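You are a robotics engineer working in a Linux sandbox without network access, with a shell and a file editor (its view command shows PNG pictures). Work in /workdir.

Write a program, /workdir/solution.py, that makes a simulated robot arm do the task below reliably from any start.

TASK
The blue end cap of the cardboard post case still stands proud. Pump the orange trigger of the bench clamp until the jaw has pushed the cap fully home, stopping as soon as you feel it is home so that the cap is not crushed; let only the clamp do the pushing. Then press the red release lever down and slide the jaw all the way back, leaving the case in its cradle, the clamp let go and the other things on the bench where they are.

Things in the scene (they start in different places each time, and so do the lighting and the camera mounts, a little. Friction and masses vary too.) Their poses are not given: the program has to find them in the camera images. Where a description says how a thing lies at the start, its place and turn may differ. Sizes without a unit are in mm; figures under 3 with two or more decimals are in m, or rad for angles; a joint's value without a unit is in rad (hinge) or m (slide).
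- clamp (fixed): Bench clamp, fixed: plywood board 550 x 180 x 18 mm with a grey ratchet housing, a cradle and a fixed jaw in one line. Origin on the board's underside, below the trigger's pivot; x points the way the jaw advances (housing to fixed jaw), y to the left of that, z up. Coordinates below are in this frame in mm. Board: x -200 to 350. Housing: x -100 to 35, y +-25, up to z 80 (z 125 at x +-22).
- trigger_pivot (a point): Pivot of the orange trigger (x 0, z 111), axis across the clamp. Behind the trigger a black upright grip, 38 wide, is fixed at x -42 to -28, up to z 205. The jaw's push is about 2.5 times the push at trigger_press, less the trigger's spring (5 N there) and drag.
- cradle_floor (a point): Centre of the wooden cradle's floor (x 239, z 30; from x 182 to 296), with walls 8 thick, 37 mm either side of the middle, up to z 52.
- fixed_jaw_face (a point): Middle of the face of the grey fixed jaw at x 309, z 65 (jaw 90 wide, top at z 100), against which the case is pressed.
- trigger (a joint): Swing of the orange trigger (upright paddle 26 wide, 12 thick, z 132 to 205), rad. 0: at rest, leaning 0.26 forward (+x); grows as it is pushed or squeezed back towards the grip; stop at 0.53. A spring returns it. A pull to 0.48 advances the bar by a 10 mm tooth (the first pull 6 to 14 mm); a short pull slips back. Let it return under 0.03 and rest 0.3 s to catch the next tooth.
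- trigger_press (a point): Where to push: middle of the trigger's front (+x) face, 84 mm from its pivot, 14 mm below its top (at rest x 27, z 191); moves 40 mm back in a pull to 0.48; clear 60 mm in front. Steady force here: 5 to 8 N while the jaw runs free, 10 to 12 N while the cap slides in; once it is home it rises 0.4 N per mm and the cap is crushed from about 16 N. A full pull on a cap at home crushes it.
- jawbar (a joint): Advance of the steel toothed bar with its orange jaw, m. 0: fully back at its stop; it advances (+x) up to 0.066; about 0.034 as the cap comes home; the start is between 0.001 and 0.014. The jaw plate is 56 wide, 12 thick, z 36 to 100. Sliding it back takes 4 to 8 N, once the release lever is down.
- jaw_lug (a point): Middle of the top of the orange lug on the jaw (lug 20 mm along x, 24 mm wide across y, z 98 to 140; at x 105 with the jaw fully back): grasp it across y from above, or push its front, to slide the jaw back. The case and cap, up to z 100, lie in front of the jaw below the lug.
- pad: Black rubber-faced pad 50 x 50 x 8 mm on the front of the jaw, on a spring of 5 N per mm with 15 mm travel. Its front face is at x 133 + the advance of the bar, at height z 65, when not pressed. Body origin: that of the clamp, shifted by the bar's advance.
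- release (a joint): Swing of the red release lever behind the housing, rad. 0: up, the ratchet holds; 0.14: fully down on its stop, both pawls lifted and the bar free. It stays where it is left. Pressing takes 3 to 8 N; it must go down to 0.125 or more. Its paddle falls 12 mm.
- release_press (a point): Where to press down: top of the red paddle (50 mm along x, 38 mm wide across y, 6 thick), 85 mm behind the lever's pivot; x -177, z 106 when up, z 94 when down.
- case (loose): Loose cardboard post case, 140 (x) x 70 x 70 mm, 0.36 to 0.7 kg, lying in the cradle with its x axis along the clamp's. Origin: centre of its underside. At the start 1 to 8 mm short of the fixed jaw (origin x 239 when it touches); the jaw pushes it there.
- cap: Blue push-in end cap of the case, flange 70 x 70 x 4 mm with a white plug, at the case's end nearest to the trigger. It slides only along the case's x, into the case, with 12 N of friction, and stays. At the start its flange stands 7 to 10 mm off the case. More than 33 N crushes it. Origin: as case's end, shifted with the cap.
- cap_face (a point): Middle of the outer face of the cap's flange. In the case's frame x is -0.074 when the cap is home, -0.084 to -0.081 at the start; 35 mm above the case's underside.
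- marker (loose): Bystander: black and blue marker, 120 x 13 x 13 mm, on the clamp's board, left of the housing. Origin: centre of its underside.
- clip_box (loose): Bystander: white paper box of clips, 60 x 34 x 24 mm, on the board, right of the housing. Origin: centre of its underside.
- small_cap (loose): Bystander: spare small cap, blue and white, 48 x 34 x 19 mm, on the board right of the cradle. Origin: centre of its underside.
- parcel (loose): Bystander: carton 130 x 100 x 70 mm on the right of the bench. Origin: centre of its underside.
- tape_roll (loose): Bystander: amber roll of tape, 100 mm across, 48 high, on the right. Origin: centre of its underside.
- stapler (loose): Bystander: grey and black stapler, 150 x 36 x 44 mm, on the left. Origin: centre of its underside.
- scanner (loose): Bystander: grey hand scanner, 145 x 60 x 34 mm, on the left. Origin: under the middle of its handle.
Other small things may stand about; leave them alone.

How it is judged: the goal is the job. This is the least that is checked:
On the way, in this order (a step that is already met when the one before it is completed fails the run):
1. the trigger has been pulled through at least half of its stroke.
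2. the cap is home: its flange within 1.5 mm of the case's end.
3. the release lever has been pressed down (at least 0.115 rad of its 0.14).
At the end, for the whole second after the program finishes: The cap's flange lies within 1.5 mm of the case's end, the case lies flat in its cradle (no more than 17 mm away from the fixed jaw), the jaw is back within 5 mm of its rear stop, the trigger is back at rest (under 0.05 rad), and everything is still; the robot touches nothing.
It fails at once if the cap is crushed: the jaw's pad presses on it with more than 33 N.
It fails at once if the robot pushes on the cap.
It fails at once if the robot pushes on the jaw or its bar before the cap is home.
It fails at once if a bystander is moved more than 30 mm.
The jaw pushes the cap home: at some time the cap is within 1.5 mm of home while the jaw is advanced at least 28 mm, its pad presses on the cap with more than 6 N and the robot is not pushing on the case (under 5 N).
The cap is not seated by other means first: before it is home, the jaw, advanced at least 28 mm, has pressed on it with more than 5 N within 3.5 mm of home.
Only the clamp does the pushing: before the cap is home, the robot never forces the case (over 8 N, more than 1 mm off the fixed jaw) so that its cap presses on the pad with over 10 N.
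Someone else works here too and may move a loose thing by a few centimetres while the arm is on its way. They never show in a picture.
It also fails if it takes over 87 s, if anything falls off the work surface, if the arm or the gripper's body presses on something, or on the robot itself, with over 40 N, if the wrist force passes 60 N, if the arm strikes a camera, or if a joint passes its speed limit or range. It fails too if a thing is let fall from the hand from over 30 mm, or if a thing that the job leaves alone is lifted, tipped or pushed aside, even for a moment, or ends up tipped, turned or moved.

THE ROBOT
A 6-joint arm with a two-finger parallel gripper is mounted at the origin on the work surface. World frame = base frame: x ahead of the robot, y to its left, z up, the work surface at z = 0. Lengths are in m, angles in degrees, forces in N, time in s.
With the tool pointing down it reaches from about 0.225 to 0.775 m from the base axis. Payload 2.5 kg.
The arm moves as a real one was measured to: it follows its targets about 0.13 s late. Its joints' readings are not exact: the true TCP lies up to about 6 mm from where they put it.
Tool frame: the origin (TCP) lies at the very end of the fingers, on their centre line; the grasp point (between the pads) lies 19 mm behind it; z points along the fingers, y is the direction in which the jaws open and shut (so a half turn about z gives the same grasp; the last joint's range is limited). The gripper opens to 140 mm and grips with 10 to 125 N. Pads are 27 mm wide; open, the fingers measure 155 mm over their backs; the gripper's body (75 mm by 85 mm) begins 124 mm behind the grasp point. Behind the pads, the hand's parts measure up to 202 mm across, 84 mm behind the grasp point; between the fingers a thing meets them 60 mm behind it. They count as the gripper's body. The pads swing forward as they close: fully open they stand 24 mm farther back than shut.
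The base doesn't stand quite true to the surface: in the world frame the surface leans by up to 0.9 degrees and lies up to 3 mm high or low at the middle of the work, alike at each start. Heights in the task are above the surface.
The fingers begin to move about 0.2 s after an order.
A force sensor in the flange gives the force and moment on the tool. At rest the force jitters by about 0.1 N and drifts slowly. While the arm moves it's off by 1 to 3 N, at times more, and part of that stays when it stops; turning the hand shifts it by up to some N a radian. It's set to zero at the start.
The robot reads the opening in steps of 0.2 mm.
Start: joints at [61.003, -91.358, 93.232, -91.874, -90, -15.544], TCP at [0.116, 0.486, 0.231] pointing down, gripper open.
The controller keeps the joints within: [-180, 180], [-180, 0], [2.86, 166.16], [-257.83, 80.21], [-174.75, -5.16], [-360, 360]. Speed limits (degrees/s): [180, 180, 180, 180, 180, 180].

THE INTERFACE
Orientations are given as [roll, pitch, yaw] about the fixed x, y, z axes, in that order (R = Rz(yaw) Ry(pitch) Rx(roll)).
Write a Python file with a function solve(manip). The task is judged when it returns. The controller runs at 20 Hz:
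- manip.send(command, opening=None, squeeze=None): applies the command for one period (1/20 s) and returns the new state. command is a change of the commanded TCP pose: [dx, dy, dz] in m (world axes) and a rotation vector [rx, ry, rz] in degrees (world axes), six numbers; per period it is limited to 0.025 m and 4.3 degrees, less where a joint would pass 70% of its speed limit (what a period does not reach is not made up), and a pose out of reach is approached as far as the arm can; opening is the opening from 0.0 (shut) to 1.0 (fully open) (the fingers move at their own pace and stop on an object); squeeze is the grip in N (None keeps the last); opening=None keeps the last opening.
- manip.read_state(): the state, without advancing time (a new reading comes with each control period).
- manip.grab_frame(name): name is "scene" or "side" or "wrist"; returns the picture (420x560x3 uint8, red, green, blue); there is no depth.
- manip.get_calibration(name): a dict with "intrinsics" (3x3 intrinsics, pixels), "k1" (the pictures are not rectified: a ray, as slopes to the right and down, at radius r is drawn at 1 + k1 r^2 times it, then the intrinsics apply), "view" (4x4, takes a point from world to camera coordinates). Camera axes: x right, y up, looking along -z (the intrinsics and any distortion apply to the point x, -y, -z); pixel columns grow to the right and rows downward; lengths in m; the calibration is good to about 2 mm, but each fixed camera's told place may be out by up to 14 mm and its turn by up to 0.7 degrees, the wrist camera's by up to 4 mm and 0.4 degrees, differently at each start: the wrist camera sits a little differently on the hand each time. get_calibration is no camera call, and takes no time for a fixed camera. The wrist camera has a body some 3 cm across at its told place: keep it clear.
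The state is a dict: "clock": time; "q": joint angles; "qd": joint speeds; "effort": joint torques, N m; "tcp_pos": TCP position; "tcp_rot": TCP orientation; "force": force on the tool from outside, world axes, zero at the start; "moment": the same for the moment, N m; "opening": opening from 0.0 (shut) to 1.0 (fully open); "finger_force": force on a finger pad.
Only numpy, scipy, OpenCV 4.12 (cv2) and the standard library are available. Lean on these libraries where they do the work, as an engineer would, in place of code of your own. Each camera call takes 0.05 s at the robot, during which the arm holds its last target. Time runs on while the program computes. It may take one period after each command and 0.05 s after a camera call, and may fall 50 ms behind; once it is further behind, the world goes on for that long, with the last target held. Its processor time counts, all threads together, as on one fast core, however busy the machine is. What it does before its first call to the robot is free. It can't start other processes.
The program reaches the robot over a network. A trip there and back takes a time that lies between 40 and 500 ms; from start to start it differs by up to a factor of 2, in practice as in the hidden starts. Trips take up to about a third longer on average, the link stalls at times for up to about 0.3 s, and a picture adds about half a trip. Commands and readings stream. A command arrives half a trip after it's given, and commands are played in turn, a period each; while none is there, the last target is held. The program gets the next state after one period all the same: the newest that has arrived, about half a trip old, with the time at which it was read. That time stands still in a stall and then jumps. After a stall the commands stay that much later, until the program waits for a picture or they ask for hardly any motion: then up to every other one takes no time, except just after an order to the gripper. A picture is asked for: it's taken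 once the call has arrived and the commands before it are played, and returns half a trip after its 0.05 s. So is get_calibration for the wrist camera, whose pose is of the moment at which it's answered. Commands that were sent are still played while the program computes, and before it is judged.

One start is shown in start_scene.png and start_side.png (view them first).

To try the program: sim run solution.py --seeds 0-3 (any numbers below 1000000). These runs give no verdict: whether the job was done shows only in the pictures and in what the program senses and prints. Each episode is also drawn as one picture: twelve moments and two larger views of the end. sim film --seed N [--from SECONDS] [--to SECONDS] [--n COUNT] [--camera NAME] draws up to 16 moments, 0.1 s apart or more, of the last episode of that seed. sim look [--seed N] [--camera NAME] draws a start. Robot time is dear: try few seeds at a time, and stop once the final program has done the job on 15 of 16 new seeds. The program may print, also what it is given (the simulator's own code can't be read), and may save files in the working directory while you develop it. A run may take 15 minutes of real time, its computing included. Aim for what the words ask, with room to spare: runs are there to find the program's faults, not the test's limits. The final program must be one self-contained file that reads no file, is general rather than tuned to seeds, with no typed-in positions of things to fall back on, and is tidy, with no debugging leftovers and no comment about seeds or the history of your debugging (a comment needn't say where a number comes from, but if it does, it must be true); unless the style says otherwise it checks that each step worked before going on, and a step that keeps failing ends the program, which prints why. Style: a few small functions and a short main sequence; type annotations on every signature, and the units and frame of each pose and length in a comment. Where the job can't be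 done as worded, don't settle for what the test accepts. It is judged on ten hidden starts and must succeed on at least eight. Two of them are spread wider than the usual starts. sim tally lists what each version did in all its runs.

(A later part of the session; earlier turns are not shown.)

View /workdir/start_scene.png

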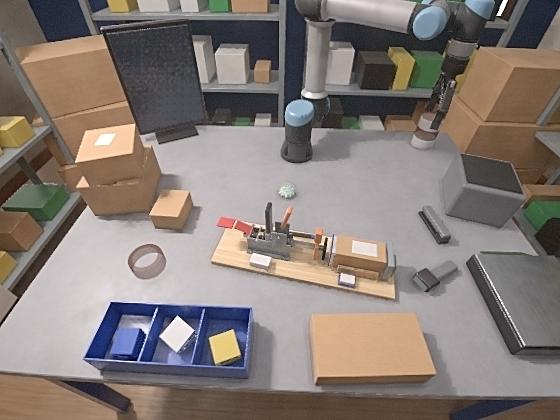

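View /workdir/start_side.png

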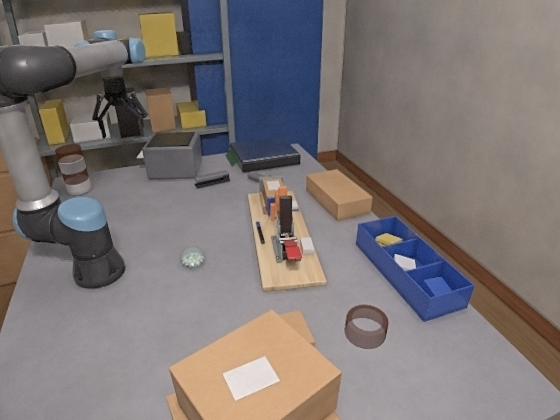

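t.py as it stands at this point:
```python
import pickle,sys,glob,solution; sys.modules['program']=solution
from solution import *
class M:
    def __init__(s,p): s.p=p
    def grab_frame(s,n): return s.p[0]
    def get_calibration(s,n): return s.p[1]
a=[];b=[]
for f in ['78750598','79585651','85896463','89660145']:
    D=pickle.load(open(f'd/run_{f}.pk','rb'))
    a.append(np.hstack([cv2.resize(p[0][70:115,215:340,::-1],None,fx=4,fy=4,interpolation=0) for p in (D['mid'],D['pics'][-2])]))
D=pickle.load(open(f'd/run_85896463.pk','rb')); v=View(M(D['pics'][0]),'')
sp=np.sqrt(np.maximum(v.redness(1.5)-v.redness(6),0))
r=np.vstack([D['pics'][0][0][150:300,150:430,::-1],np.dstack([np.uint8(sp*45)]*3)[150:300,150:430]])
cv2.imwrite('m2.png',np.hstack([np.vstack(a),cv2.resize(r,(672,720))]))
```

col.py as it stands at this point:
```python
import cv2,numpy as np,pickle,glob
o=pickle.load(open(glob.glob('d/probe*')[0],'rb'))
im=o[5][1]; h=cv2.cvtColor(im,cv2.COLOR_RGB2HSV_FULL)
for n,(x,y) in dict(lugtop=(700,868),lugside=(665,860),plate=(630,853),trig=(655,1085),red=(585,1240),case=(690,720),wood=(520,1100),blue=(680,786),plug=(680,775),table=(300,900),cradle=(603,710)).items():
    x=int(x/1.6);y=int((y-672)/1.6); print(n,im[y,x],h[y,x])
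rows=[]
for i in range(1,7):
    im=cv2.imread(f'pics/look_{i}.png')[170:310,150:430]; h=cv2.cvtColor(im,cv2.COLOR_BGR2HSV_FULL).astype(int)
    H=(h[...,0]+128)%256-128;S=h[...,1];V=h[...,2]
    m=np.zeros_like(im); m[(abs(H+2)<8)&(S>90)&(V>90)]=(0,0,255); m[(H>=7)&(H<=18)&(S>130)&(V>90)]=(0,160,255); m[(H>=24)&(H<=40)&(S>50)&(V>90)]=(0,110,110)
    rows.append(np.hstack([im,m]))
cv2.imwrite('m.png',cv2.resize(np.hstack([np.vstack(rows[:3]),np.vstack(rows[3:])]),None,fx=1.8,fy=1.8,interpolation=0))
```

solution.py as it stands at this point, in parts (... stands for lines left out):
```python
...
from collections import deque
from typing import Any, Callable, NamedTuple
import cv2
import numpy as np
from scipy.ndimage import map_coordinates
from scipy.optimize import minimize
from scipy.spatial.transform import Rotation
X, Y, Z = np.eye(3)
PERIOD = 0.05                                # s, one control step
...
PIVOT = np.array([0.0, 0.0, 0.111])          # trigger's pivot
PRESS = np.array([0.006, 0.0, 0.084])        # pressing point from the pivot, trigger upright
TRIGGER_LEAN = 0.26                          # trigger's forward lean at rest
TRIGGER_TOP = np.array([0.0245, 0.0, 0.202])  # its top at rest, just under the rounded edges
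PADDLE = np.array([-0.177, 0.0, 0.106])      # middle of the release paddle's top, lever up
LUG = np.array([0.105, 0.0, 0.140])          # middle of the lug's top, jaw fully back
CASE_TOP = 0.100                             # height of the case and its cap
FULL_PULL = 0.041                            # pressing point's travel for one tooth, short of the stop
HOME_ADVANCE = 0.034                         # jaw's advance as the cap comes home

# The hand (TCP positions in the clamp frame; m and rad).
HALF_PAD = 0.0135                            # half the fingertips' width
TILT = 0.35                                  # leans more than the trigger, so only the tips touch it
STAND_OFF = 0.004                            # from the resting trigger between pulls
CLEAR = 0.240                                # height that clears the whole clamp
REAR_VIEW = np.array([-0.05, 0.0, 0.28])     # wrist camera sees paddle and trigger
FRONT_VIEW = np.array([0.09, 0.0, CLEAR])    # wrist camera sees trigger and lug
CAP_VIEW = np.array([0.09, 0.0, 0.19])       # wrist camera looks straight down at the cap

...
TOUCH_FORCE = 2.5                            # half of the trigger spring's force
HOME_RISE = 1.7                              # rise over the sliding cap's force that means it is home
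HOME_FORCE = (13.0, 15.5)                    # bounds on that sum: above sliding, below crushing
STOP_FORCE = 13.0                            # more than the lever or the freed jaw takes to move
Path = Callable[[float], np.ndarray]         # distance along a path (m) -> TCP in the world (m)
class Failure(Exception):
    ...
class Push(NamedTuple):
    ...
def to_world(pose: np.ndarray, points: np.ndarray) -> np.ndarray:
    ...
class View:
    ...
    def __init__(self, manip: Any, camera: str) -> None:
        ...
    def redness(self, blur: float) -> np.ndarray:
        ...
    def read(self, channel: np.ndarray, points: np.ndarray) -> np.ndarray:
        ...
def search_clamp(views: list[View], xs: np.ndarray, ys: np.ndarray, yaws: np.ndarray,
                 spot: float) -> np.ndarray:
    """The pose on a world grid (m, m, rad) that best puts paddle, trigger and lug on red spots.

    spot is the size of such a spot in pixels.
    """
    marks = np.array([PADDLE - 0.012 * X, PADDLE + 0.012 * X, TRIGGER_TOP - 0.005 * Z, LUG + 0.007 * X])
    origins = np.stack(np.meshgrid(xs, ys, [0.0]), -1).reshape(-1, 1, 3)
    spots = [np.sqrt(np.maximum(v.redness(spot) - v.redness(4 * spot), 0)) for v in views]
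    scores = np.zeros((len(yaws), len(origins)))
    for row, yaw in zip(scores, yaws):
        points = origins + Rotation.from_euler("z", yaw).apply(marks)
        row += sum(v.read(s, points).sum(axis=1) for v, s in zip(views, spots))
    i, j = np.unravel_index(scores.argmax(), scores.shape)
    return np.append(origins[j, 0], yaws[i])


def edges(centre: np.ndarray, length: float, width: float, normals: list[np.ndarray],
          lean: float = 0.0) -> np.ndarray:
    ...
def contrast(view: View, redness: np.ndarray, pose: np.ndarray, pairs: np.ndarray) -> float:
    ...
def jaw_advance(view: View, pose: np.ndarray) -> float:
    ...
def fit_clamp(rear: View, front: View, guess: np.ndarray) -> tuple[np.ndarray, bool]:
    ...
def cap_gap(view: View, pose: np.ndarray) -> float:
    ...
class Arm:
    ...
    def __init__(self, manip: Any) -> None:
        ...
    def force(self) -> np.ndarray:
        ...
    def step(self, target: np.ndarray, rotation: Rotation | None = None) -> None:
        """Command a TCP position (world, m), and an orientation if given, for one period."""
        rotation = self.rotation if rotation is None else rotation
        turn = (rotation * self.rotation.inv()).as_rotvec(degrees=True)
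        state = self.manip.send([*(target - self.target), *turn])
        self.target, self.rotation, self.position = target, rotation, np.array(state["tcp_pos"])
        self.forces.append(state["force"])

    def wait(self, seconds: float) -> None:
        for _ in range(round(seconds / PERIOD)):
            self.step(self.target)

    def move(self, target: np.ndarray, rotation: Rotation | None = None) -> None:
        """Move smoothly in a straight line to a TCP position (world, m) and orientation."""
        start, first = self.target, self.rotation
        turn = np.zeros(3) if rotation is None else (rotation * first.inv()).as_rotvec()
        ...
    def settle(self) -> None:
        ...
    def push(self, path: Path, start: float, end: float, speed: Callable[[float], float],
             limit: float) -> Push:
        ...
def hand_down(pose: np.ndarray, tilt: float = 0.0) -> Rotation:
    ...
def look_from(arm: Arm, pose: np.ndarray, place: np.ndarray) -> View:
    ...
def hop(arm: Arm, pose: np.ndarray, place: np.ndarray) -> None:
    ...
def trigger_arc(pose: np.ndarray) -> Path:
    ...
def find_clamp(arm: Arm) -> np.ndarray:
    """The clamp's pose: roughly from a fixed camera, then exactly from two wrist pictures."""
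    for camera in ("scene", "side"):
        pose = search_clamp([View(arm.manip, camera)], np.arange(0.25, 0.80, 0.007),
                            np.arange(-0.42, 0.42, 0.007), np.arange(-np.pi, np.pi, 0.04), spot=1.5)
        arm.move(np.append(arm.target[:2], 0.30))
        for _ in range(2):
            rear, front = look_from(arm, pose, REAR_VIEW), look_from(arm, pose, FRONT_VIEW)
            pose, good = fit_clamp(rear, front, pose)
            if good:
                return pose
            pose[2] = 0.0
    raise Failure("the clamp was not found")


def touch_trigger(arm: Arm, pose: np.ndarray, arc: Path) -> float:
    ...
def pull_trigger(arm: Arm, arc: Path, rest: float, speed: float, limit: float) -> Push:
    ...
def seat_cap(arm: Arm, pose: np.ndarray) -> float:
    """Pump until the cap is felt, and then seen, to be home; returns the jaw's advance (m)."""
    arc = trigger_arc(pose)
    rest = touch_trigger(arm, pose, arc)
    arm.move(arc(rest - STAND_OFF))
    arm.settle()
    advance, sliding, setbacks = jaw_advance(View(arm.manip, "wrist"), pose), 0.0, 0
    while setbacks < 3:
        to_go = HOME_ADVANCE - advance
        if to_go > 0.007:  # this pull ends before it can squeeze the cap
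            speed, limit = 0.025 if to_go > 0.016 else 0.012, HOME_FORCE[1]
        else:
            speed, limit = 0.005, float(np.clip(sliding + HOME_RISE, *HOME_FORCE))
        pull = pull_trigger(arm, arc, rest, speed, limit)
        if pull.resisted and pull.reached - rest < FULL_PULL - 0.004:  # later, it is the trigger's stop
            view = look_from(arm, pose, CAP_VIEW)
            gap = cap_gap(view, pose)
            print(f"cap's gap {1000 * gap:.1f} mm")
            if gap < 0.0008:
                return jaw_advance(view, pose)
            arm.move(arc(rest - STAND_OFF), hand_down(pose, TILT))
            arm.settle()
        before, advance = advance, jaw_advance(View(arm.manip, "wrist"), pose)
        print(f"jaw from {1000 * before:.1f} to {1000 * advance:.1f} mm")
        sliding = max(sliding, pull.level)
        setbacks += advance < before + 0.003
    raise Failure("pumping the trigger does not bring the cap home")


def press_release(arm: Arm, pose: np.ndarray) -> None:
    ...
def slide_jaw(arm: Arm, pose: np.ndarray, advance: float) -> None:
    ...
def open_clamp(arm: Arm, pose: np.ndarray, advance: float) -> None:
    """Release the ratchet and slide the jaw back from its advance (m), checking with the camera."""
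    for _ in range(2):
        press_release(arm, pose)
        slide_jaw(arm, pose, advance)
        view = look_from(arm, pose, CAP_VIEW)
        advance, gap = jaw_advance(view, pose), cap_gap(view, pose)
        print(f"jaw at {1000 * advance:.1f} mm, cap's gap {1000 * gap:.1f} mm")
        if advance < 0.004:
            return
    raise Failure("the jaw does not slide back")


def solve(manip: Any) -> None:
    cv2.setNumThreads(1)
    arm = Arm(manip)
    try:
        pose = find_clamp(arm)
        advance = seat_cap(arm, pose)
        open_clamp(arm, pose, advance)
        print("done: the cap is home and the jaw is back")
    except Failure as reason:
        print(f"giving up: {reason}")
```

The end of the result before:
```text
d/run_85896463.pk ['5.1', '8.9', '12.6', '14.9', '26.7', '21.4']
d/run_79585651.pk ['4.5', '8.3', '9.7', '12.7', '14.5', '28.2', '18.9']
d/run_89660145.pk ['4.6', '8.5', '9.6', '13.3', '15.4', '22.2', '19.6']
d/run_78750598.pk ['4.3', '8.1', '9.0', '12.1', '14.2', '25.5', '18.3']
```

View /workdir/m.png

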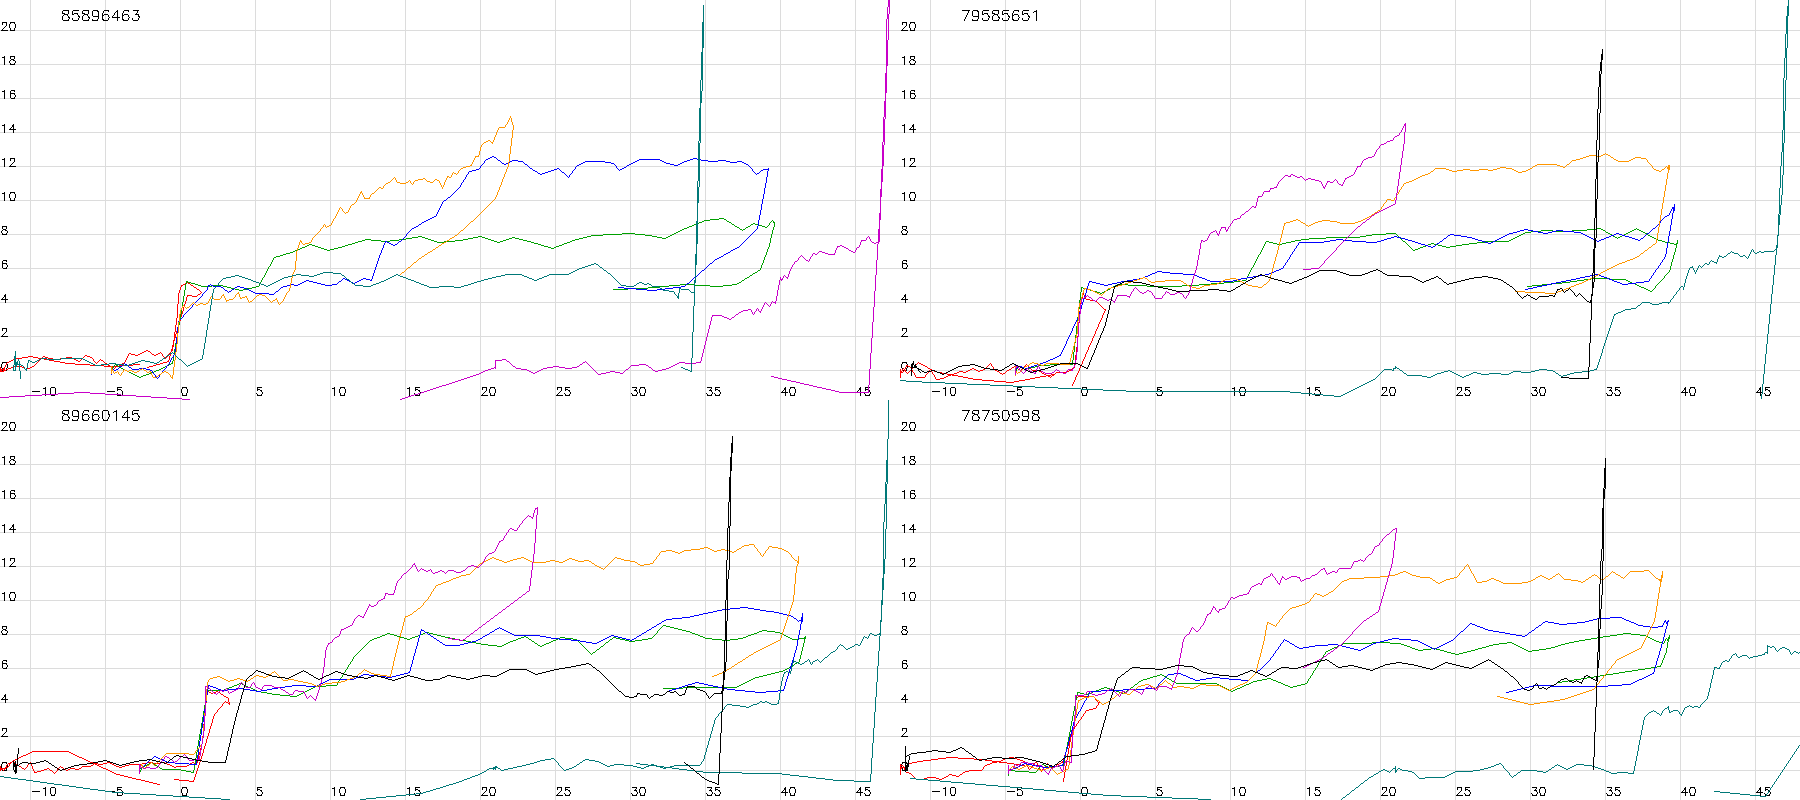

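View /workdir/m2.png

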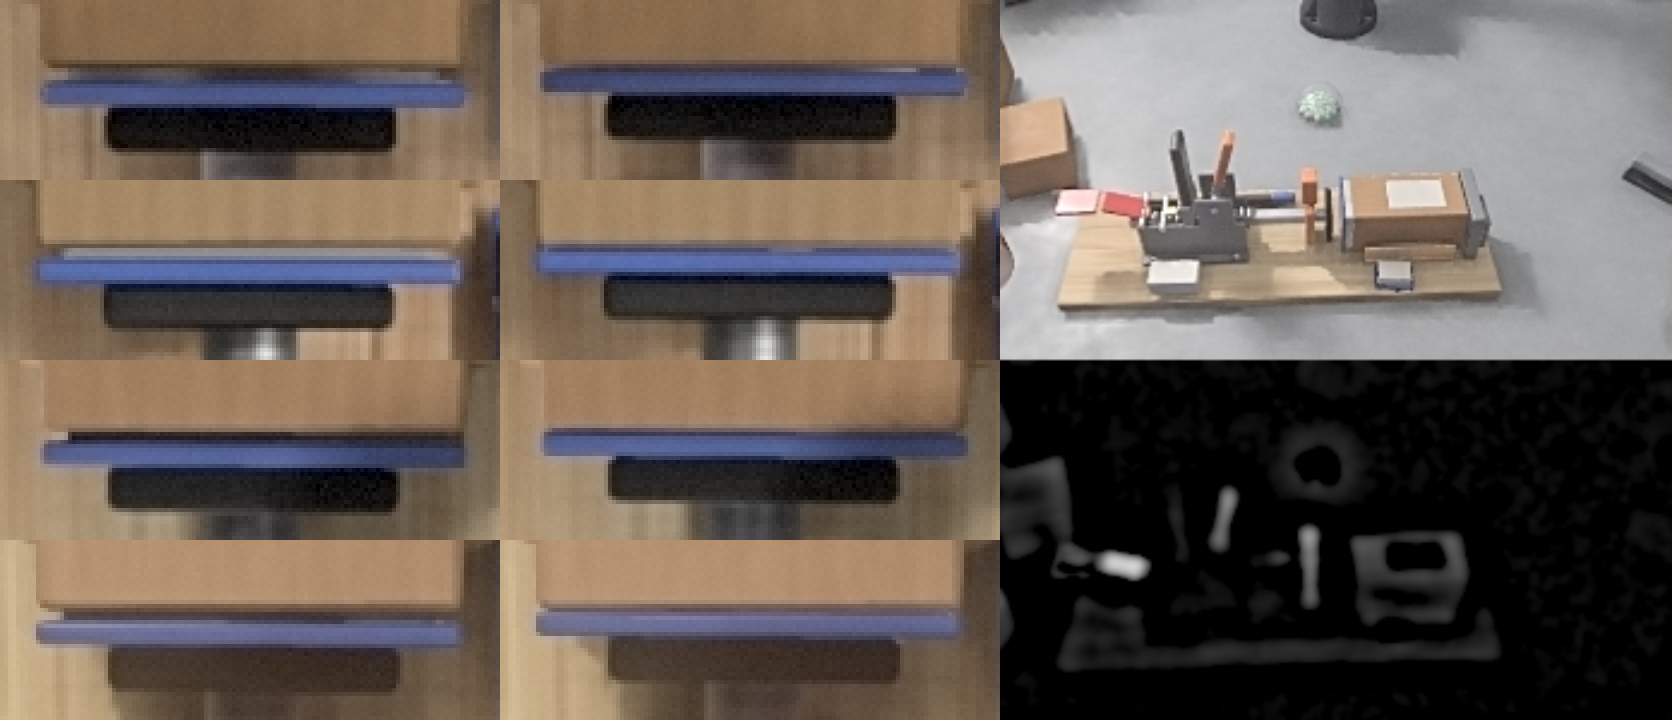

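```bash
cd /workdir; python3 - <<'E'
s=open('solution.py').read()
def rep(a,b):
    global s
    assert s.count(a)==1,a
    s=s.replace(a,b)
rep('''    marks = np.array([PADDLE - 0.012 * X, PADDLE + 0.012 * X, TRIGGER_TOP - 0.005 * Z, LUG + 0.007 * X])
''','')
rep("apply(marks)","apply(RED_MARKS)")
rep("that best puts paddle, trigger and lug on red spots.","that best puts the red marks on red spots.")
rep("\n\n# The hand","""
RED_MARKS = np.array([                       # points on the red and orange parts
    [-0.189, 0.0, 0.106], [-0.165, 0.0, 0.106],    # release paddle
    [-0.135, 0.0, 0.099], [-0.115, 0.0, 0.092],    # release lever
    [0.023, 0.0, 0.197], [0.015, 0.0, 0.167],      # trigger
    [0.112, 0.0, 0.135],                           # lug, at a middling start
    [0.112, 0.02, 0.095], [0.112, -0.02, 0.095]])  # jaw plate, likewise

# The hand""")
rep('''        for _ in range(2):
            rear, front = look_from(arm, pose, REAR_VIEW), look_from(arm, pose, FRONT_VIEW)
''','''        for aside in (0.0, 0.03):  # m; a second look from elsewhere, in case of glare
            rear = look_from(arm, pose, REAR_VIEW + aside * (X + Y))
            front = look_from(arm, pose, FRONT_VIEW - aside * Y)
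''')
rep("if gap < 0.0008:","if gap < 0.0007:")
open('solution.py','w').write(s)
E
for s in $(seq 100 129); do sim look --seed $s --camera scene; done | tail -1
cat > t.py <<'E'
import pickle,sys,glob,time,solution; sys.modules['program']=solution
from solution import *
np.set_printoptions(suppress=True,precision=1,linewidth=200)
class M:
    def __init__(s,p): s.p=p
    def grab_frame(s,n): return s.p[0]
    def get_calibration(s,n): return s.p[1]
def coarse(v): return search_clamp([v], np.arange(0.25, 0.80, 0.007),np.arange(-0.42, 0.42, 0.007), np.arange(-np.pi, np.pi, 0.04), spot=1.5)
for f in glob.glob('d/run*')+glob.glob('d/old/run*'):
    D=pickle.load(open(f,'rb')); V=[View(M(p),'') for p in D['pics']]; t=time.time(); g=coarse(V[0]); t=time.time()-t
    k=3 if '8589' in f else 1
    p,ok=fit_clamp(V[k],V[k+1],g)
    c=[contrast(V[k],V[k].redness(1.2),p,edges(PADDLE,.05,.038,[-X,Y,-Y])),contrast(V[k],V[k].redness(1.2),p,edges(TRIGGER_TOP,.012,.026,[X,Y,-Y],.26)),contrast(V[k+1],V[k+1].redness(1.2),p,edges(TRIGGER_TOP,.012,.026,[-X,Y,-Y],.26))]
    l=[contrast(v,v.redness(1.),p,edges(LUG+jaw_advance(v,p)*X,.02,.024,[-X])) for v in V[k+2:]]
    xs=np.arange(.14,.19,.0001);gr=np.stack(np.meshgrid(xs, np.linspace(-0.022, 0.022, 15), [CASE_TOP]), -1).reshape(-1, 3); v=V[-2]
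    y=v.read(v.lab[..., 2], to_world(p, gr)).reshape(-1, len(xs)).mean(axis=0)
    print(f[-11:],round(t,1),(g-p)*1000,ok,np.array(c),np.array(l),round(y.min()),round(y[-1]))
cal=D['pics'][0][1]; out=[]
for i in range(8,38):
    im=cv2.imread(f'pics/look_{i}.png'); v=View(M((im[...,::-1],cal)),''); g=coarse(v)
    U,W=np.meshgrid(np.arange(560.),np.arange(420.)); P=to_world(g,RED_MARKS)
    im=cv2.resize(im,None,fx=1.5,fy=1.5)
    for u,w in zip(v.read(U,P),v.read(W,P)): cv2.circle(im,(int(u*1.5),int(w*1.5)),2,(0,255,0),-1)
    out.append(im[255:465,210:610])
cv2.imwrite('m.png',np.vstack([np.hstack(out[i:i+5]) for i in range(0,30,5)]))
E
python3 t.py
```

View /workdir/m.png

```text
picture: /workdir/pics/look_37.png
85896463.pk 1.6 [ 12.    4.1  -3.1 -23.3] True [10.4 10.6  8.5] [15.7 16.4 14.8 16.8 14.8 14. ] -29 23
79585651.pk 1.2 [ -2.6   5.7  -3.7 -76.9] True [11.7 11.6 11.7] [15.5 16.1 16.6 14.6 16.9 14.4 13.7] -36 23
78750598.pk 1.2 [-1.7  2.4 -6.5  6.1] True [11.7 10.7 11.4] [12.8 13.3 13.5 13.  14.  12.8 12.2] -25 22
89660145.pk 1.3 [-16.7   1.7  -4.5  43.2] True [ 8.1 12.  11.4] [14.8 15.6 15.7 13.5 15.9 13.3 13.3] -22 23
81705209.pk 1.2 [ 11.7  18.   -1.2 -57.2] True [10.  11.8 11. ] [14.7 15.9 16.3 16.5 14.8 14.1] -32 25
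87048026.pk 1.2 [ 4.5  4.7 -4.5  2.6] True [10.5 12.5 11.9] [16.1 16.7 16.9 15.  14.2] -29 22
75887169.pk 1.2 [ -7.    4.1   1.2 -19.2] True [10.5 12.7 12.5] [18.5 18.2 15.5 18.3 15.7 15.4] -27 19
78704553.pk 1.2 [-10.5   0.3  -1.9  51.5] True [10.4 14.  13.4] [18.7 19.2 16.7 19.3 19.6 16.8 15.5] -34 27
```

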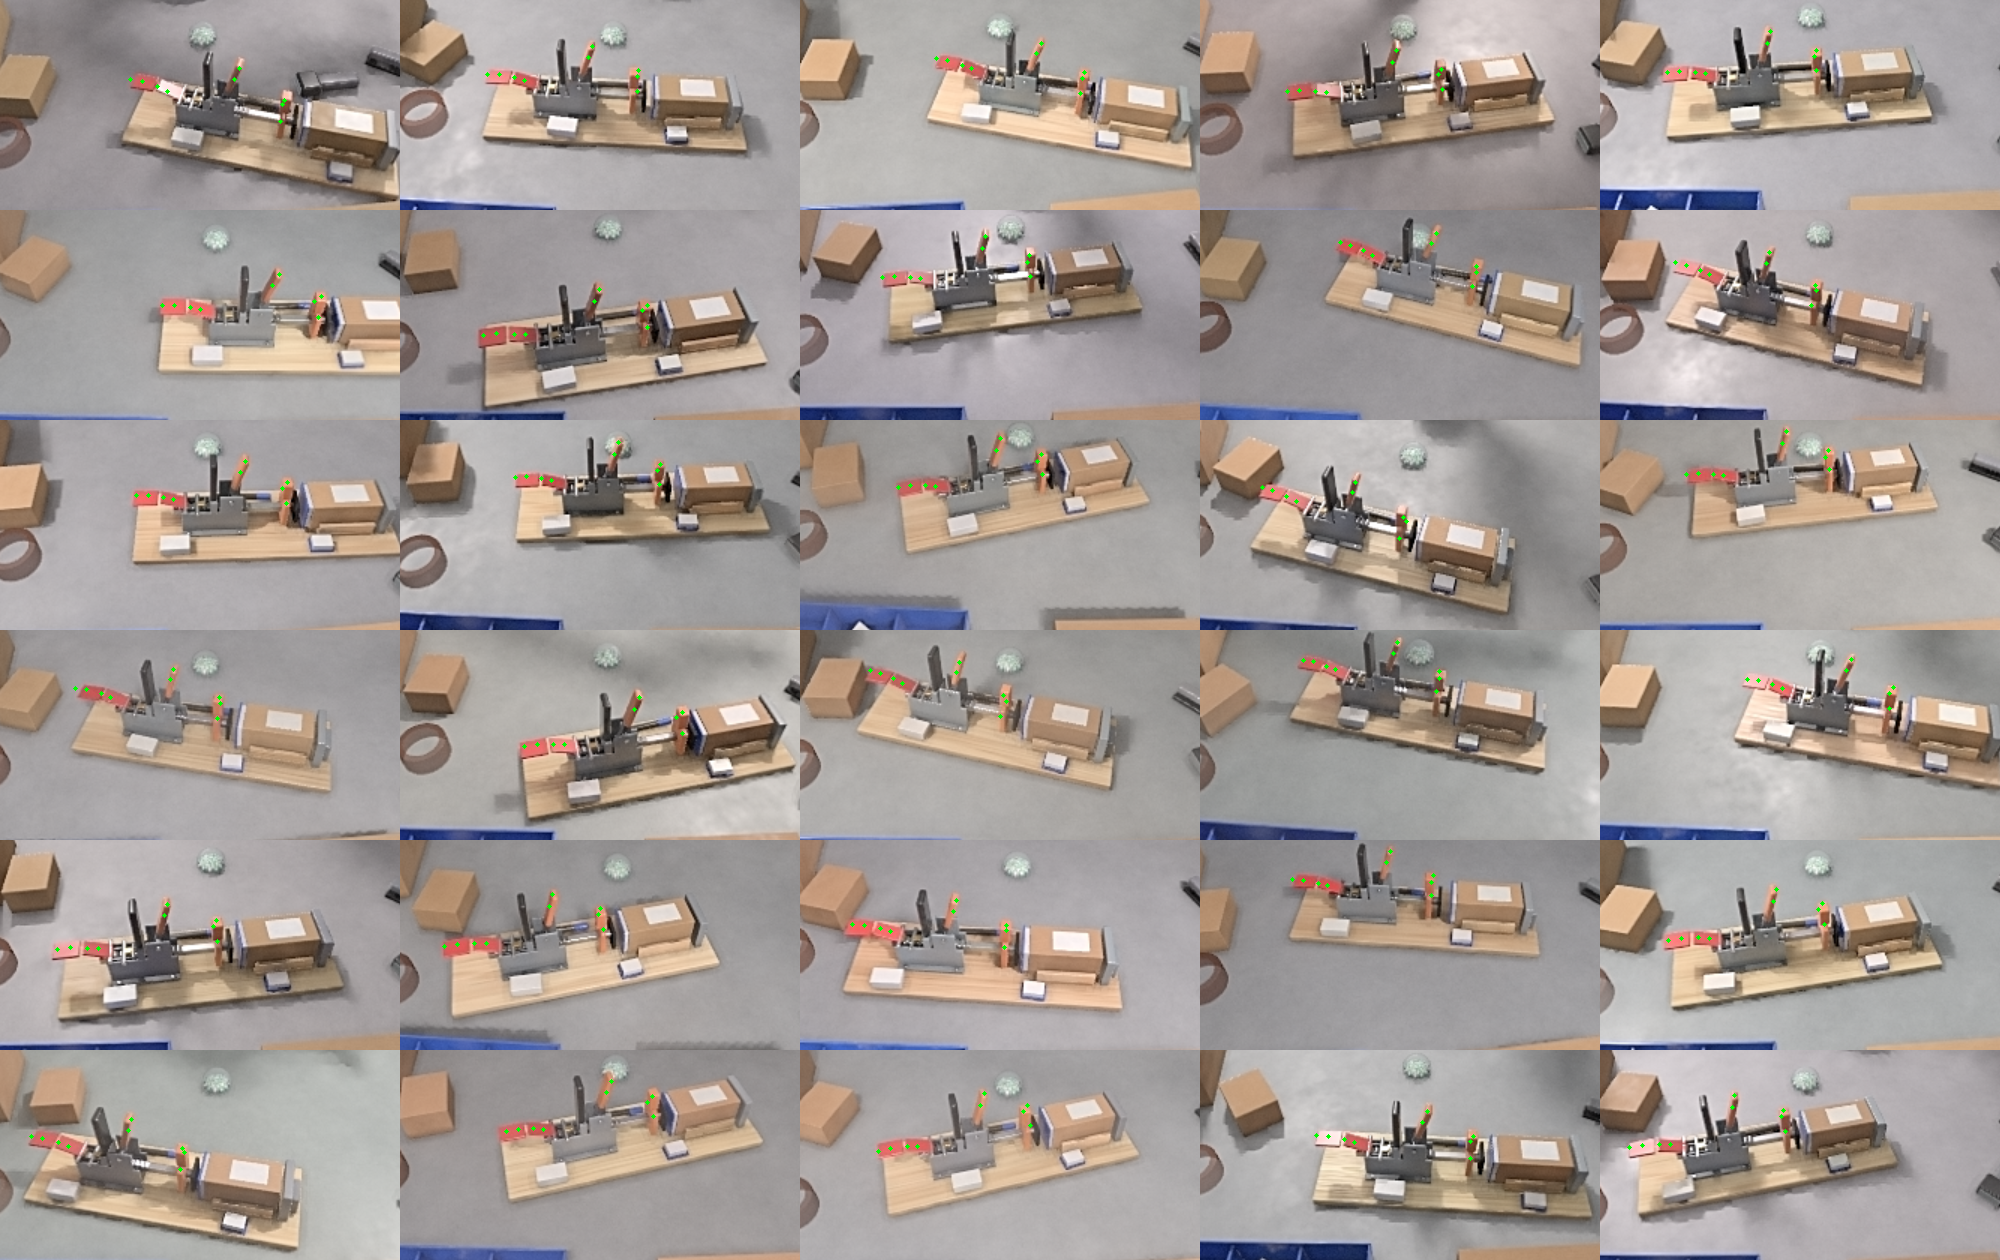

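```bash
cd /workdir; python3 - <<'E'
s=open('solution.py').read()
def rep(a,b):
    global s
    assert s.count(a)==1,a
    s=s.replace(a,b)
rep("if gap < 0.0007:","if gap < HOME_GAP:")
rep("RED_MARKS = np.array([ ","HOME_GAP = 0.0007                            # largest gap seen under the flange that counts as home\nRED_MARKS = np.array([ ")
rep('''        if advance < 0.004:
''','''        if gap > HOME_GAP:
            raise Failure("the cap no longer looks home")
        if advance < 0.004:
''')
rep('''    def wait(self, seconds: float) -> None:
''','''    def wait(self, seconds: float) -> None:
        """Hold the target."""
''')
rep('''def solve(manip: Any) -> None:
''','''def solve(manip: Any) -> None:
    """Do the job, or print why it could not be done."""
''')
rep('''        arm.move(np.append(arm.target[:2], 0.30))
''','''        arm.move(np.append(arm.target[:2], 0.30))  # up to a safe height (world, m)
''')
rep('''        pose = search_clamp([View(arm.manip, camera)], np''','''        # The grid covers the bench ahead of the robot (world, m) and every turn.
        pose = search_clamp([View(arm.manip, camera)], np''')
open('solution.py','w').write(s)
E
sim run solution.py --seeds 200-205
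```

```text
seed 200: ran (52.87 s, 1.22 s of it while the program computed)
  peaks (forces smoothed over 0.04 s; joint_speed as a share of its limit): {'wrist_N': 24.81, 'joint_speed': 0.4}
  printed:
    pulled 40.4 mm at 8.3 N
    jaw from 8.6 to 15.2 mm
    pulled 39.8 mm at 8.8 N
    jaw from 15.2 to 24.4 mm
    pulled 40.0 mm at 12.9 N
    jaw from 24.4 to 32.6 mm
    pulled 20.5 mm at 12.7 N, stopped by 14.6 N
    cap's gap 0.3 mm
    lever pressed 9.7 mm
    jaw at 1.8 mm, cap's gap -0.2 mm
    done: the cap is home and the jaw is back
seed 201: ran (51.96 s, 1.45 s of it while the program computed)
  peaks (forces smoothed over 0.04 s; joint_speed as a share of its limit): {'wrist_N': 24.31, 'joint_speed': 0.41}
  printed:
    pulled 40.2 mm at 7.5 N
    jaw from 4.0 to 15.6 mm
    pulled 40.1 mm at 7.8 N
    jaw from 15.6 to 25.4 mm
    pulled 39.8 mm at 13.1 N
    jaw from 25.4 to 33.2 mm
    pulled 20.6 mm at 12.3 N, stopped by 14.8 N
    cap's gap 0.1 mm
    lever pressed 9.5 mm
    jaw at 2.4 mm, cap's gap -0.4 mm
    done: the cap is home and the jaw is back
seed 202: ran (46.48 s, 1.12 s of it while the program computed)
  peaks (forces smoothed over 0.04 s; joint_speed as a share of its limit): {'wrist_N': 23.14, 'joint_speed': 0.37}
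  printed:
    pulled 39.9 mm at 8.1 N
    jaw from 9.2 to 24.4 mm
    pulled 39.6 mm at 12.1 N
    jaw from 24.4 to 32.0 mm
    pulled 19.4 mm at 12.0 N, stopped by 13.8 N
    cap's gap 0.3 mm
    lever pressed 10.0 mm
    jaw at 1.2 mm, cap's gap 0.1 mm
    done: the cap is home and the jaw is back
seed 203: ran (51.48 s, 0.88 s of it while the program computed)
  peaks (forces smoothed over 0.04 s; joint_speed as a share of its limit): {'wrist_N': 24.58, 'joint_speed': 0.34}
  printed:
    pulled 40.2 mm at 8.3 N
    jaw from 4.0 to 14.6 mm
    pulled 40.0 mm at 8.3 N
    jaw from 14.6 to 24.0 mm
    pulled 39.6 mm at 13.1 N
    jaw from 24.0 to 32.2 mm
    pulled 19.6 mm at 13.3 N, stopped by 14.8 N
    cap's gap 0.0 mm
    lever pressed 6.8 mm
    jaw at 1.8 mm, cap's gap -0.3 mm
    done: the cap is home and the jaw is back
seed 204: ran (48.81 s, 1.14 s of it while the program computed)
  peaks (forces smoothed over 0.04 s; joint_speed as a share of its limit): {'wrist_N': 28.39, 'joint_speed': 0.3}
  printed:
    pulled 39.9 mm at 9.0 N
    jaw from 10.2 to 24.4 mm
    pulled 39.3 mm at 13.0 N
    jaw from 24.4 to 32.0 mm
    pulled 21.2 mm at 12.2 N, stopped by 14.7 N
    cap's gap 0.4 mm
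    lever pressed 10.3 mm
    jaw at 1.2 mm, cap's gap 0.1 mm
    done: the cap is home and the jaw is back
seed 205: ran (55.66 s, 0.91 s of it while the program computed)
  peaks (forces smoothed over 0.04 s; joint_speed as a share of its limit): {'wrist_N': 25.33, 'joint_speed': 0.37}
  printed:
    pulled 40.3 mm at 8.2 N
    jaw from 7.8 to 16.4 mm
    pulled 40.4 mm at 9.0 N
    jaw from 16.4 to 25.6 mm
    pulled 40.0 mm at 13.6 N
    jaw from 25.6 to 33.6 mm
    pulled 22.0 mm at 13.0 N, stopped by 15.3 N
    cap's gap 0.1 mm
    lever pressed 11.2 mm
    jaw at 1.8 mm, cap's gap -0.4 mm
    done: the cap is home and the jaw is back
seed 200 drawn, picture: /workdir/pics/film_16_200.png
seed 201 drawn, picture: /workdir/pics/film_16_201.png
seed 202 drawn, picture: /workdir/pics/film_16_202.png
seed 203 drawn, picture: /workdir/pics/film_16_203.png
seed 204 drawn, picture: /workdir/pics/film_16_204.png
seed 205 drawn, picture: /workdir/pics/film_16_205.png
6 run
```

View /workdir/pics/film_16_203.png

```bash
cd /workdir; sim film --seed 203 --from 12 --to 51 --n 16 --camera side
```

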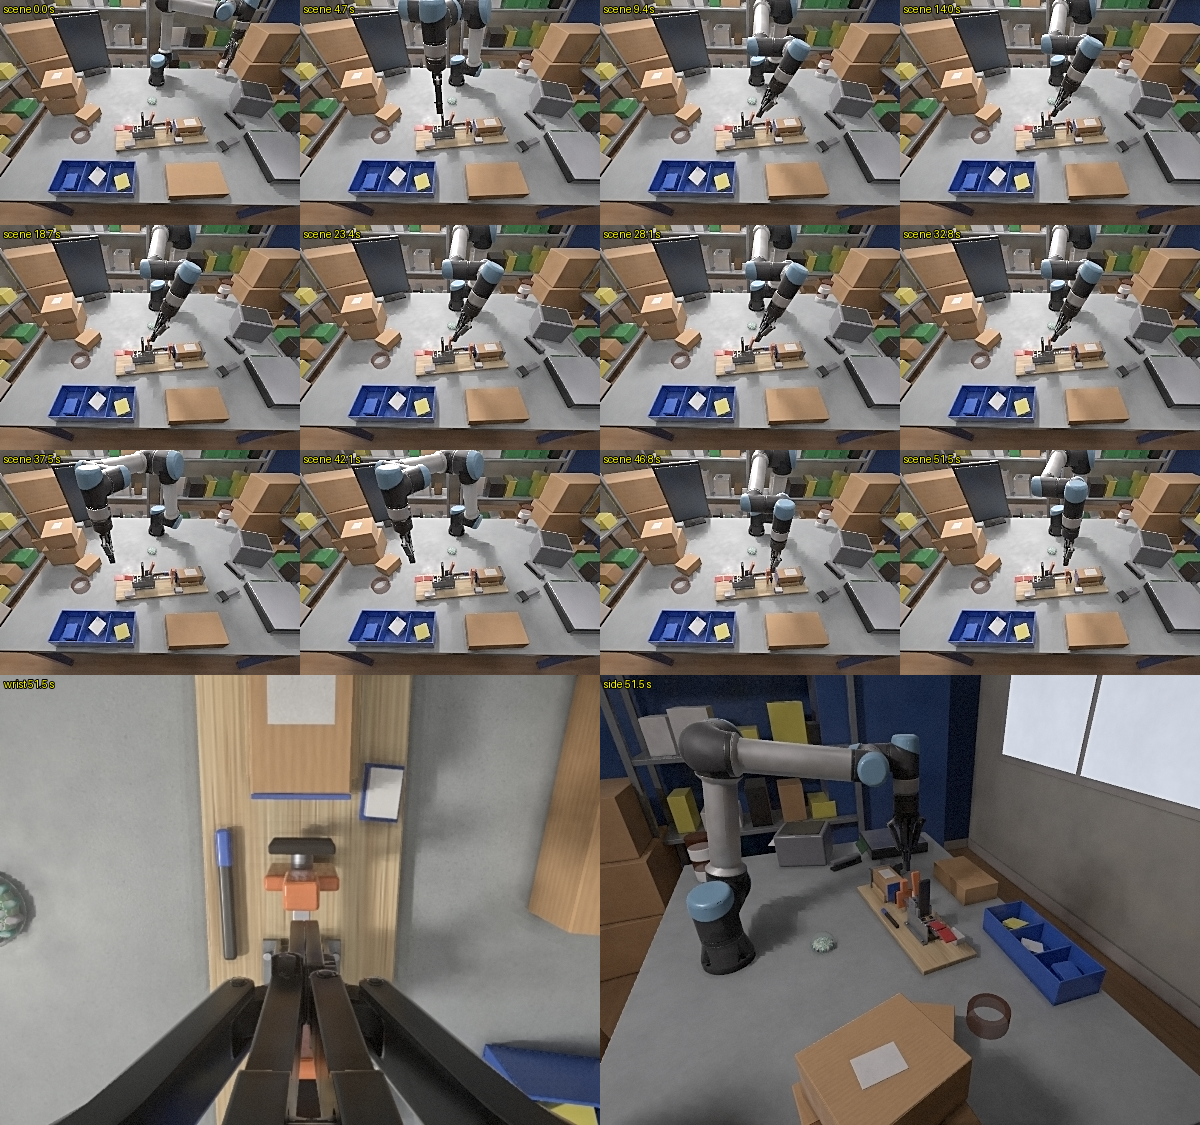

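```text
picture: /workdir/pics/part_0_203.png
```

```bash
cd /workdir; sim run solution.py --seeds 206-210 | grep -v drawn; sim run solution.py --seeds 211-215 | grep -v drawn; sim tally
python3 -c "
import cv2,glob,numpy as np
f=[sorted(glob.glob(f'pics/film_*_{s}.png'))[-1] for s in range(200,216)]
im=[np.hstack([cv2.imread(x)[675:1000,170:450],cv2.resize(cv2.imread(x)[800:1060,780:1000],(220,325))]) for x in f]
cv2.imwrite('m.png',np.vstack([np.hstack(im[i:i+4]) for i in range(0,16,4)]))"
```

View /workdir/m.png

```text
seed 206: ran (52.28 s, 1.04 s of it while the program computed)
  peaks (forces smoothed over 0.04 s; joint_speed as a share of its limit): {'wrist_N': 21.52, 'joint_speed': 0.33}
  printed:
    pulled 40.4 mm at 8.1 N
    jaw from 5.8 to 15.8 mm
    pulled 40.2 mm at 8.2 N
    jaw from 15.8 to 25.2 mm
    pulled 39.9 mm at 13.2 N
    jaw from 25.2 to 33.2 mm
    pulled 20.7 mm at 12.3 N, stopped by 14.9 N
    cap's gap 0.2 mm
    lever pressed 9.3 mm
    jaw at 2.4 mm, cap's gap -0.1 mm
    done: the cap is home and the jaw is back
seed 207: ran (48.99 s, 1.04 s of it while the program computed)
  peaks (forces smoothed over 0.04 s; joint_speed as a share of its limit): {'wrist_N': 26.73, 'joint_speed': 0.42}
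  printed:
    pulled 40.6 mm at 8.4 N
    jaw from 13.0 to 25.4 mm
    pulled 40.4 mm at 13.3 N
    jaw from 25.4 to 33.4 mm
    pulled 20.7 mm at 12.9 N, stopped by 15.0 N
    cap's gap 0.2 mm
    lever pressed 10.0 mm
    jaw at 1.8 mm, cap's gap -0.3 mm
    done: the cap is home and the jaw is back
seed 208: ran (50.55 s, 1.05 s of it while the program computed)
  peaks (forces smoothed over 0.04 s; joint_speed as a share of its limit): {'wrist_N': 24.44, 'joint_speed': 0.31}
  printed:
    pulled 40.1 mm at 8.1 N
    jaw from 12.0 to 25.4 mm
    pulled 39.7 mm at 12.3 N
    jaw from 25.4 to 33.2 mm
    pulled 20.5 mm at 12.4 N, stopped by 14.0 N
    cap's gap 0.3 mm
    lever pressed 13.2 mm
    jaw at 1.8 mm, cap's gap -0.2 mm
    done: the cap is home and the jaw is back
seed 209: ran (48.79 s, 1.28 s of it while the program computed)
  peaks (forces smoothed over 0.04 s; joint_speed as a share of its limit): {'wrist_N': 26.13, 'joint_speed': 0.39}
  printed:
    pulled 40.2 mm at 8.4 N
    jaw from 12.6 to 25.6 mm
    pulled 39.9 mm at 12.7 N
    jaw from 25.6 to 33.2 mm
    pulled 21.2 mm at 12.2 N, stopped by 14.4 N
    cap's gap 0.3 mm
    lever pressed 12.6 mm
    jaw at 1.8 mm, cap's gap 0.1 mm
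    done: the cap is home and the jaw is back
seed 210: ran (51.87 s, 1.07 s of it while the program computed)
  peaks (forces smoothed over 0.04 s; joint_speed as a share of its limit): {'wrist_N': 27.27, 'joint_speed': 0.33}
  printed:
    pulled 40.0 mm at 7.1 N
    jaw from 9.2 to 15.2 mm
    pulled 39.6 mm at 7.2 N
    jaw from 15.2 to 24.8 mm
    pulled 39.5 mm at 12.7 N
    jaw from 24.8 to 32.6 mm
    pulled 20.9 mm at 12.8 N, stopped by 14.4 N
    cap's gap 0.3 mm
    lever pressed 11.1 mm
    jaw at 1.8 mm, cap's gap -0.2 mm
    done: the cap is home and the jaw is back
5 run
seed 211: ran (49.31 s, 1.14 s of it while the program computed)
  peaks (forces smoothed over 0.04 s; joint_speed as a share of its limit): {'wrist_N': 28.77, 'joint_speed': 0.39}
  printed:
    pulled 40.4 mm at 8.7 N
    jaw from 10.6 to 25.0 mm
    pulled 40.1 mm at 12.9 N
    jaw from 25.0 to 32.8 mm
    pulled 20.5 mm at 12.6 N, stopped by 14.6 N
    cap's gap 0.1 mm
    lever pressed 10.1 mm
    jaw at 1.2 mm, cap's gap -0.0 mm
    done: the cap is home and the jaw is back
seed 212: ran (47.9 s, 1.02 s of it while the program computed)
  peaks (forces smoothed over 0.04 s; joint_speed as a share of its limit): {'wrist_N': 25.28, 'joint_speed': 0.41}
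  printed:
    pulled 39.7 mm at 8.0 N
    jaw from 14.2 to 24.6 mm
    pulled 39.4 mm at 12.3 N
    jaw from 24.6 to 32.4 mm
    pulled 21.8 mm at 12.1 N, stopped by 14.0 N
    cap's gap 0.2 mm
    lever pressed 12.6 mm
    jaw at 1.2 mm, cap's gap 0.1 mm
    done: the cap is home and the jaw is back
seed 213: ran (47.94 s, 1.14 s of it while the program computed)
  peaks (forces smoothed over 0.04 s; joint_speed as a share of its limit): {'wrist_N': 27.35, 'joint_speed': 0.32}
  printed:
    pulled 40.0 mm at 8.2 N
    jaw from 12.8 to 24.8 mm
    pulled 39.7 mm at 12.5 N
    jaw from 24.8 to 32.6 mm
    pulled 20.2 mm at 12.7 N, stopped by 14.2 N
    cap's gap 0.3 mm
    lever pressed 11.9 mm
    jaw at 1.6 mm, cap's gap -0.2 mm
    done: the cap is home and the jaw is back
seed 214: ran (53.12 s, 1.21 s of it while the program computed)
  peaks (forces smoothed over 0.04 s; joint_speed as a share of its limit): {'wrist_N': 23.73, 'joint_speed': 0.43}
  printed:
    pulled 40.4 mm at 8.2 N
    jaw from 3.6 to 15.8 mm
    pulled 40.5 mm at 8.7 N
    jaw from 15.8 to 25.6 mm
    pulled 40.3 mm at 13.5 N
    jaw from 25.6 to 33.4 mm
    pulled 21.0 mm at 13.1 N, stopped by 15.2 N
    cap's gap 0.2 mm
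    lever pressed 9.5 mm
    jaw at 1.8 mm, cap's gap -0.3 mm
    done: the cap is home and the jaw is back
seed 215: ran (47.71 s, 0.98 s of it while the program computed)
  peaks (forces smoothed over 0.04 s; joint_speed as a share of its limit): {'wrist_N': 23.92, 'joint_speed': 0.32}
  printed:
    pulled 39.8 mm at 8.3 N
    jaw from 13.4 to 24.8 mm
    pulled 39.7 mm at 12.8 N
    jaw from 24.8 to 32.6 mm
    pulled 20.1 mm at 12.6 N, stopped by 14.5 N
    cap's gap 0.3 mm
    lever pressed 10.2 mm
    jaw at 1.6 mm, cap's gap 0.1 mm
    done: the cap is home and the jaw is back
5 run
version 1, probe.py: 1 runs, on seeds 1; peak wrist force 1 N, highest fall 0 mm, largest shift of a thing to be left alone 0 mm
version 2, exp.py: 1 runs, on seeds 1; peak wrist force 36 N, highest fall 0 mm, largest shift of a thing to be left alone 0 mm
version 3, dev.py: 4 runs, on seeds 2-5; peak wrist force 26 N, highest fall 0 mm, largest shift of a thing to be left alone 0 mm
version 4, dev.py: 4 runs, on seeds 6-9; peak wrist force 29 N, highest fall 0 mm, largest shift of a thing to be left alone 0 mm
version 5, solution.py as it stands: 16 runs, on seeds 200-215; peak wrist force 29 N, highest fall 0 mm, largest shift of a thing to be left alone 0 mm
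```

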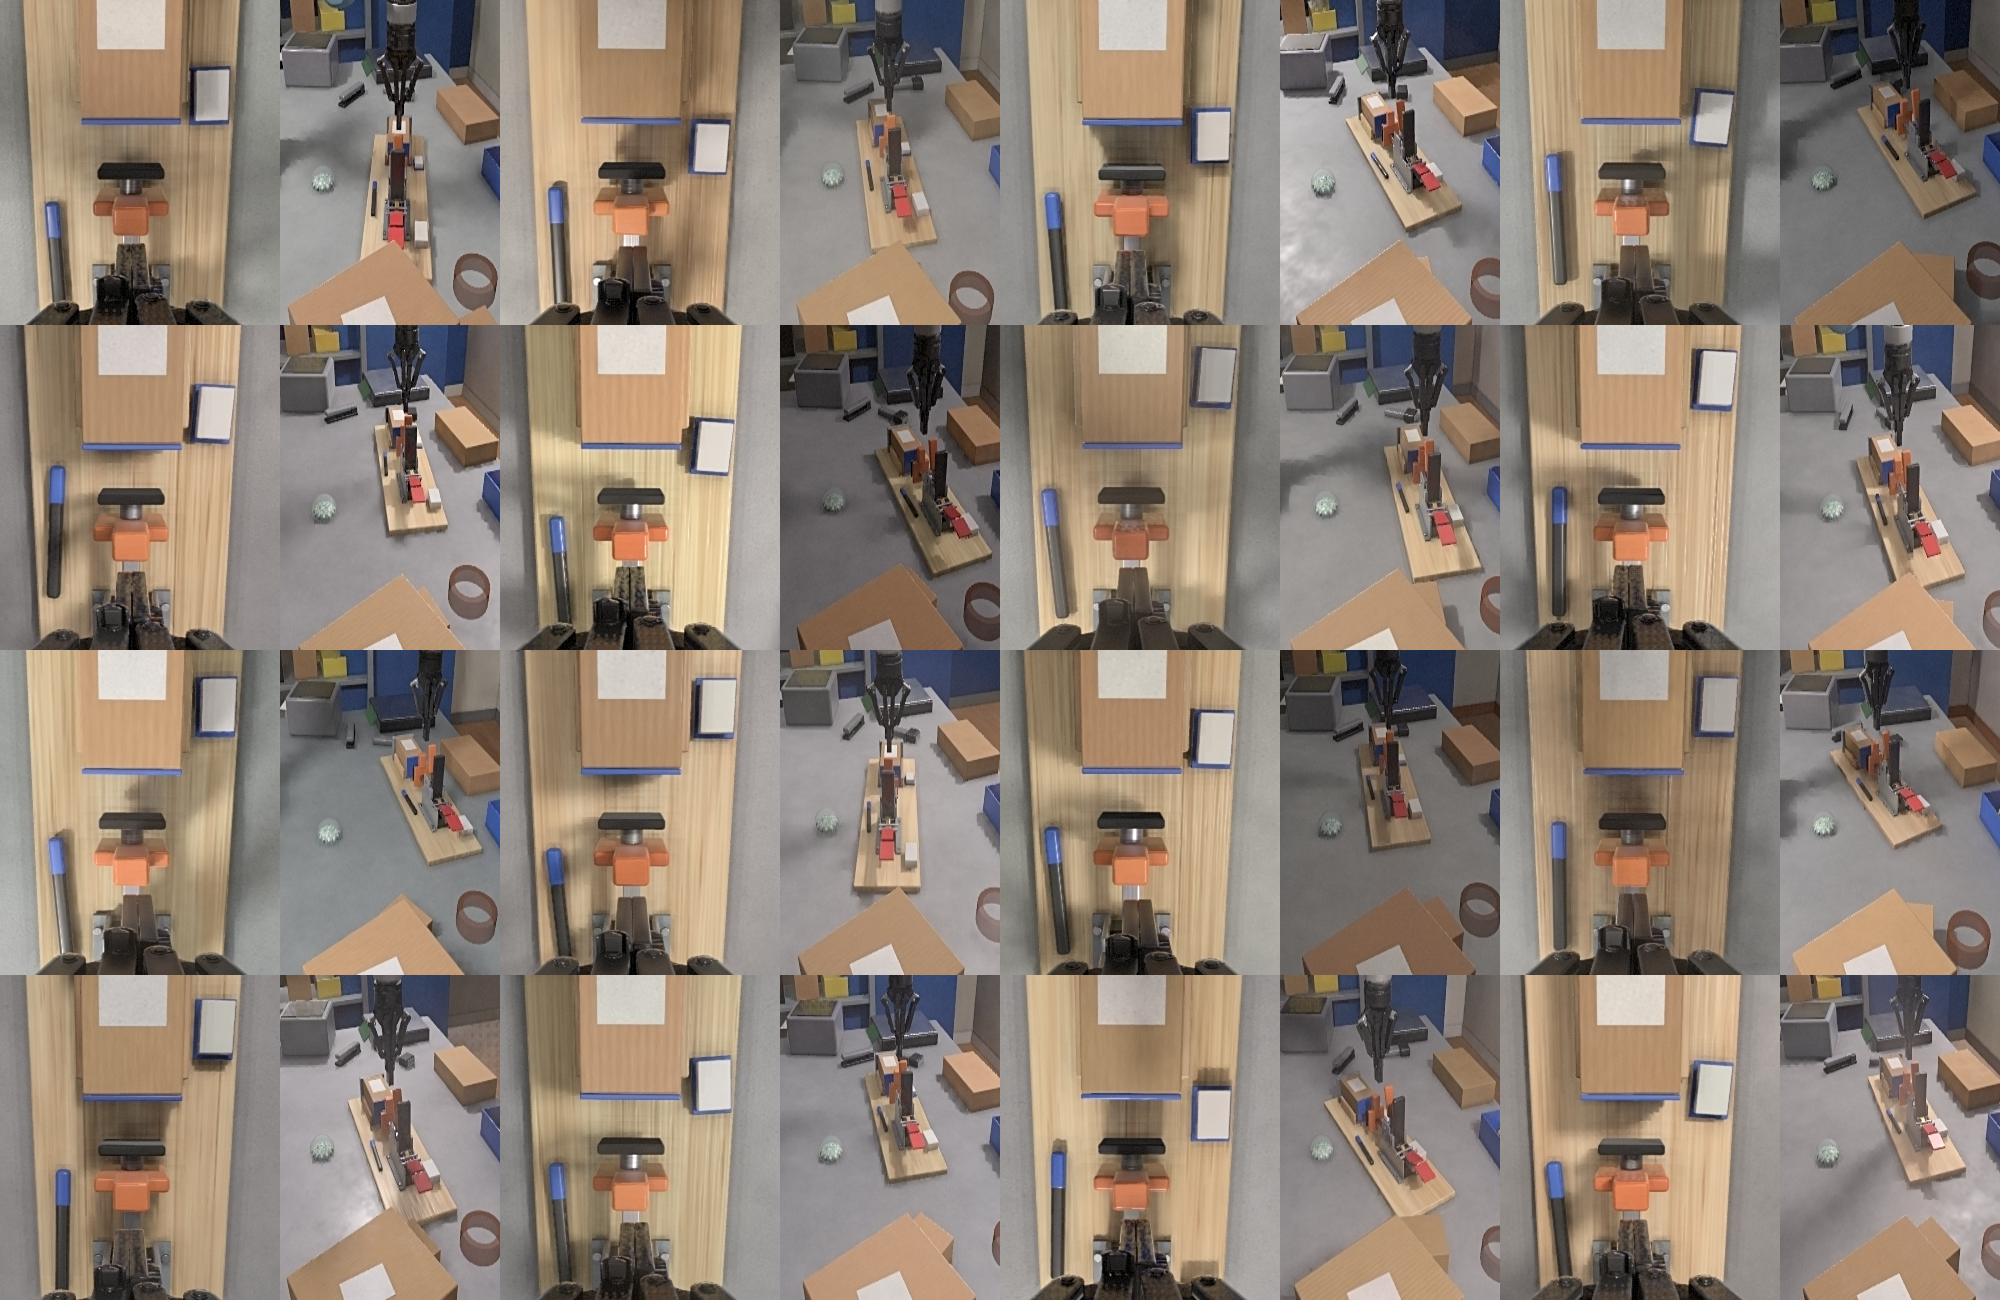

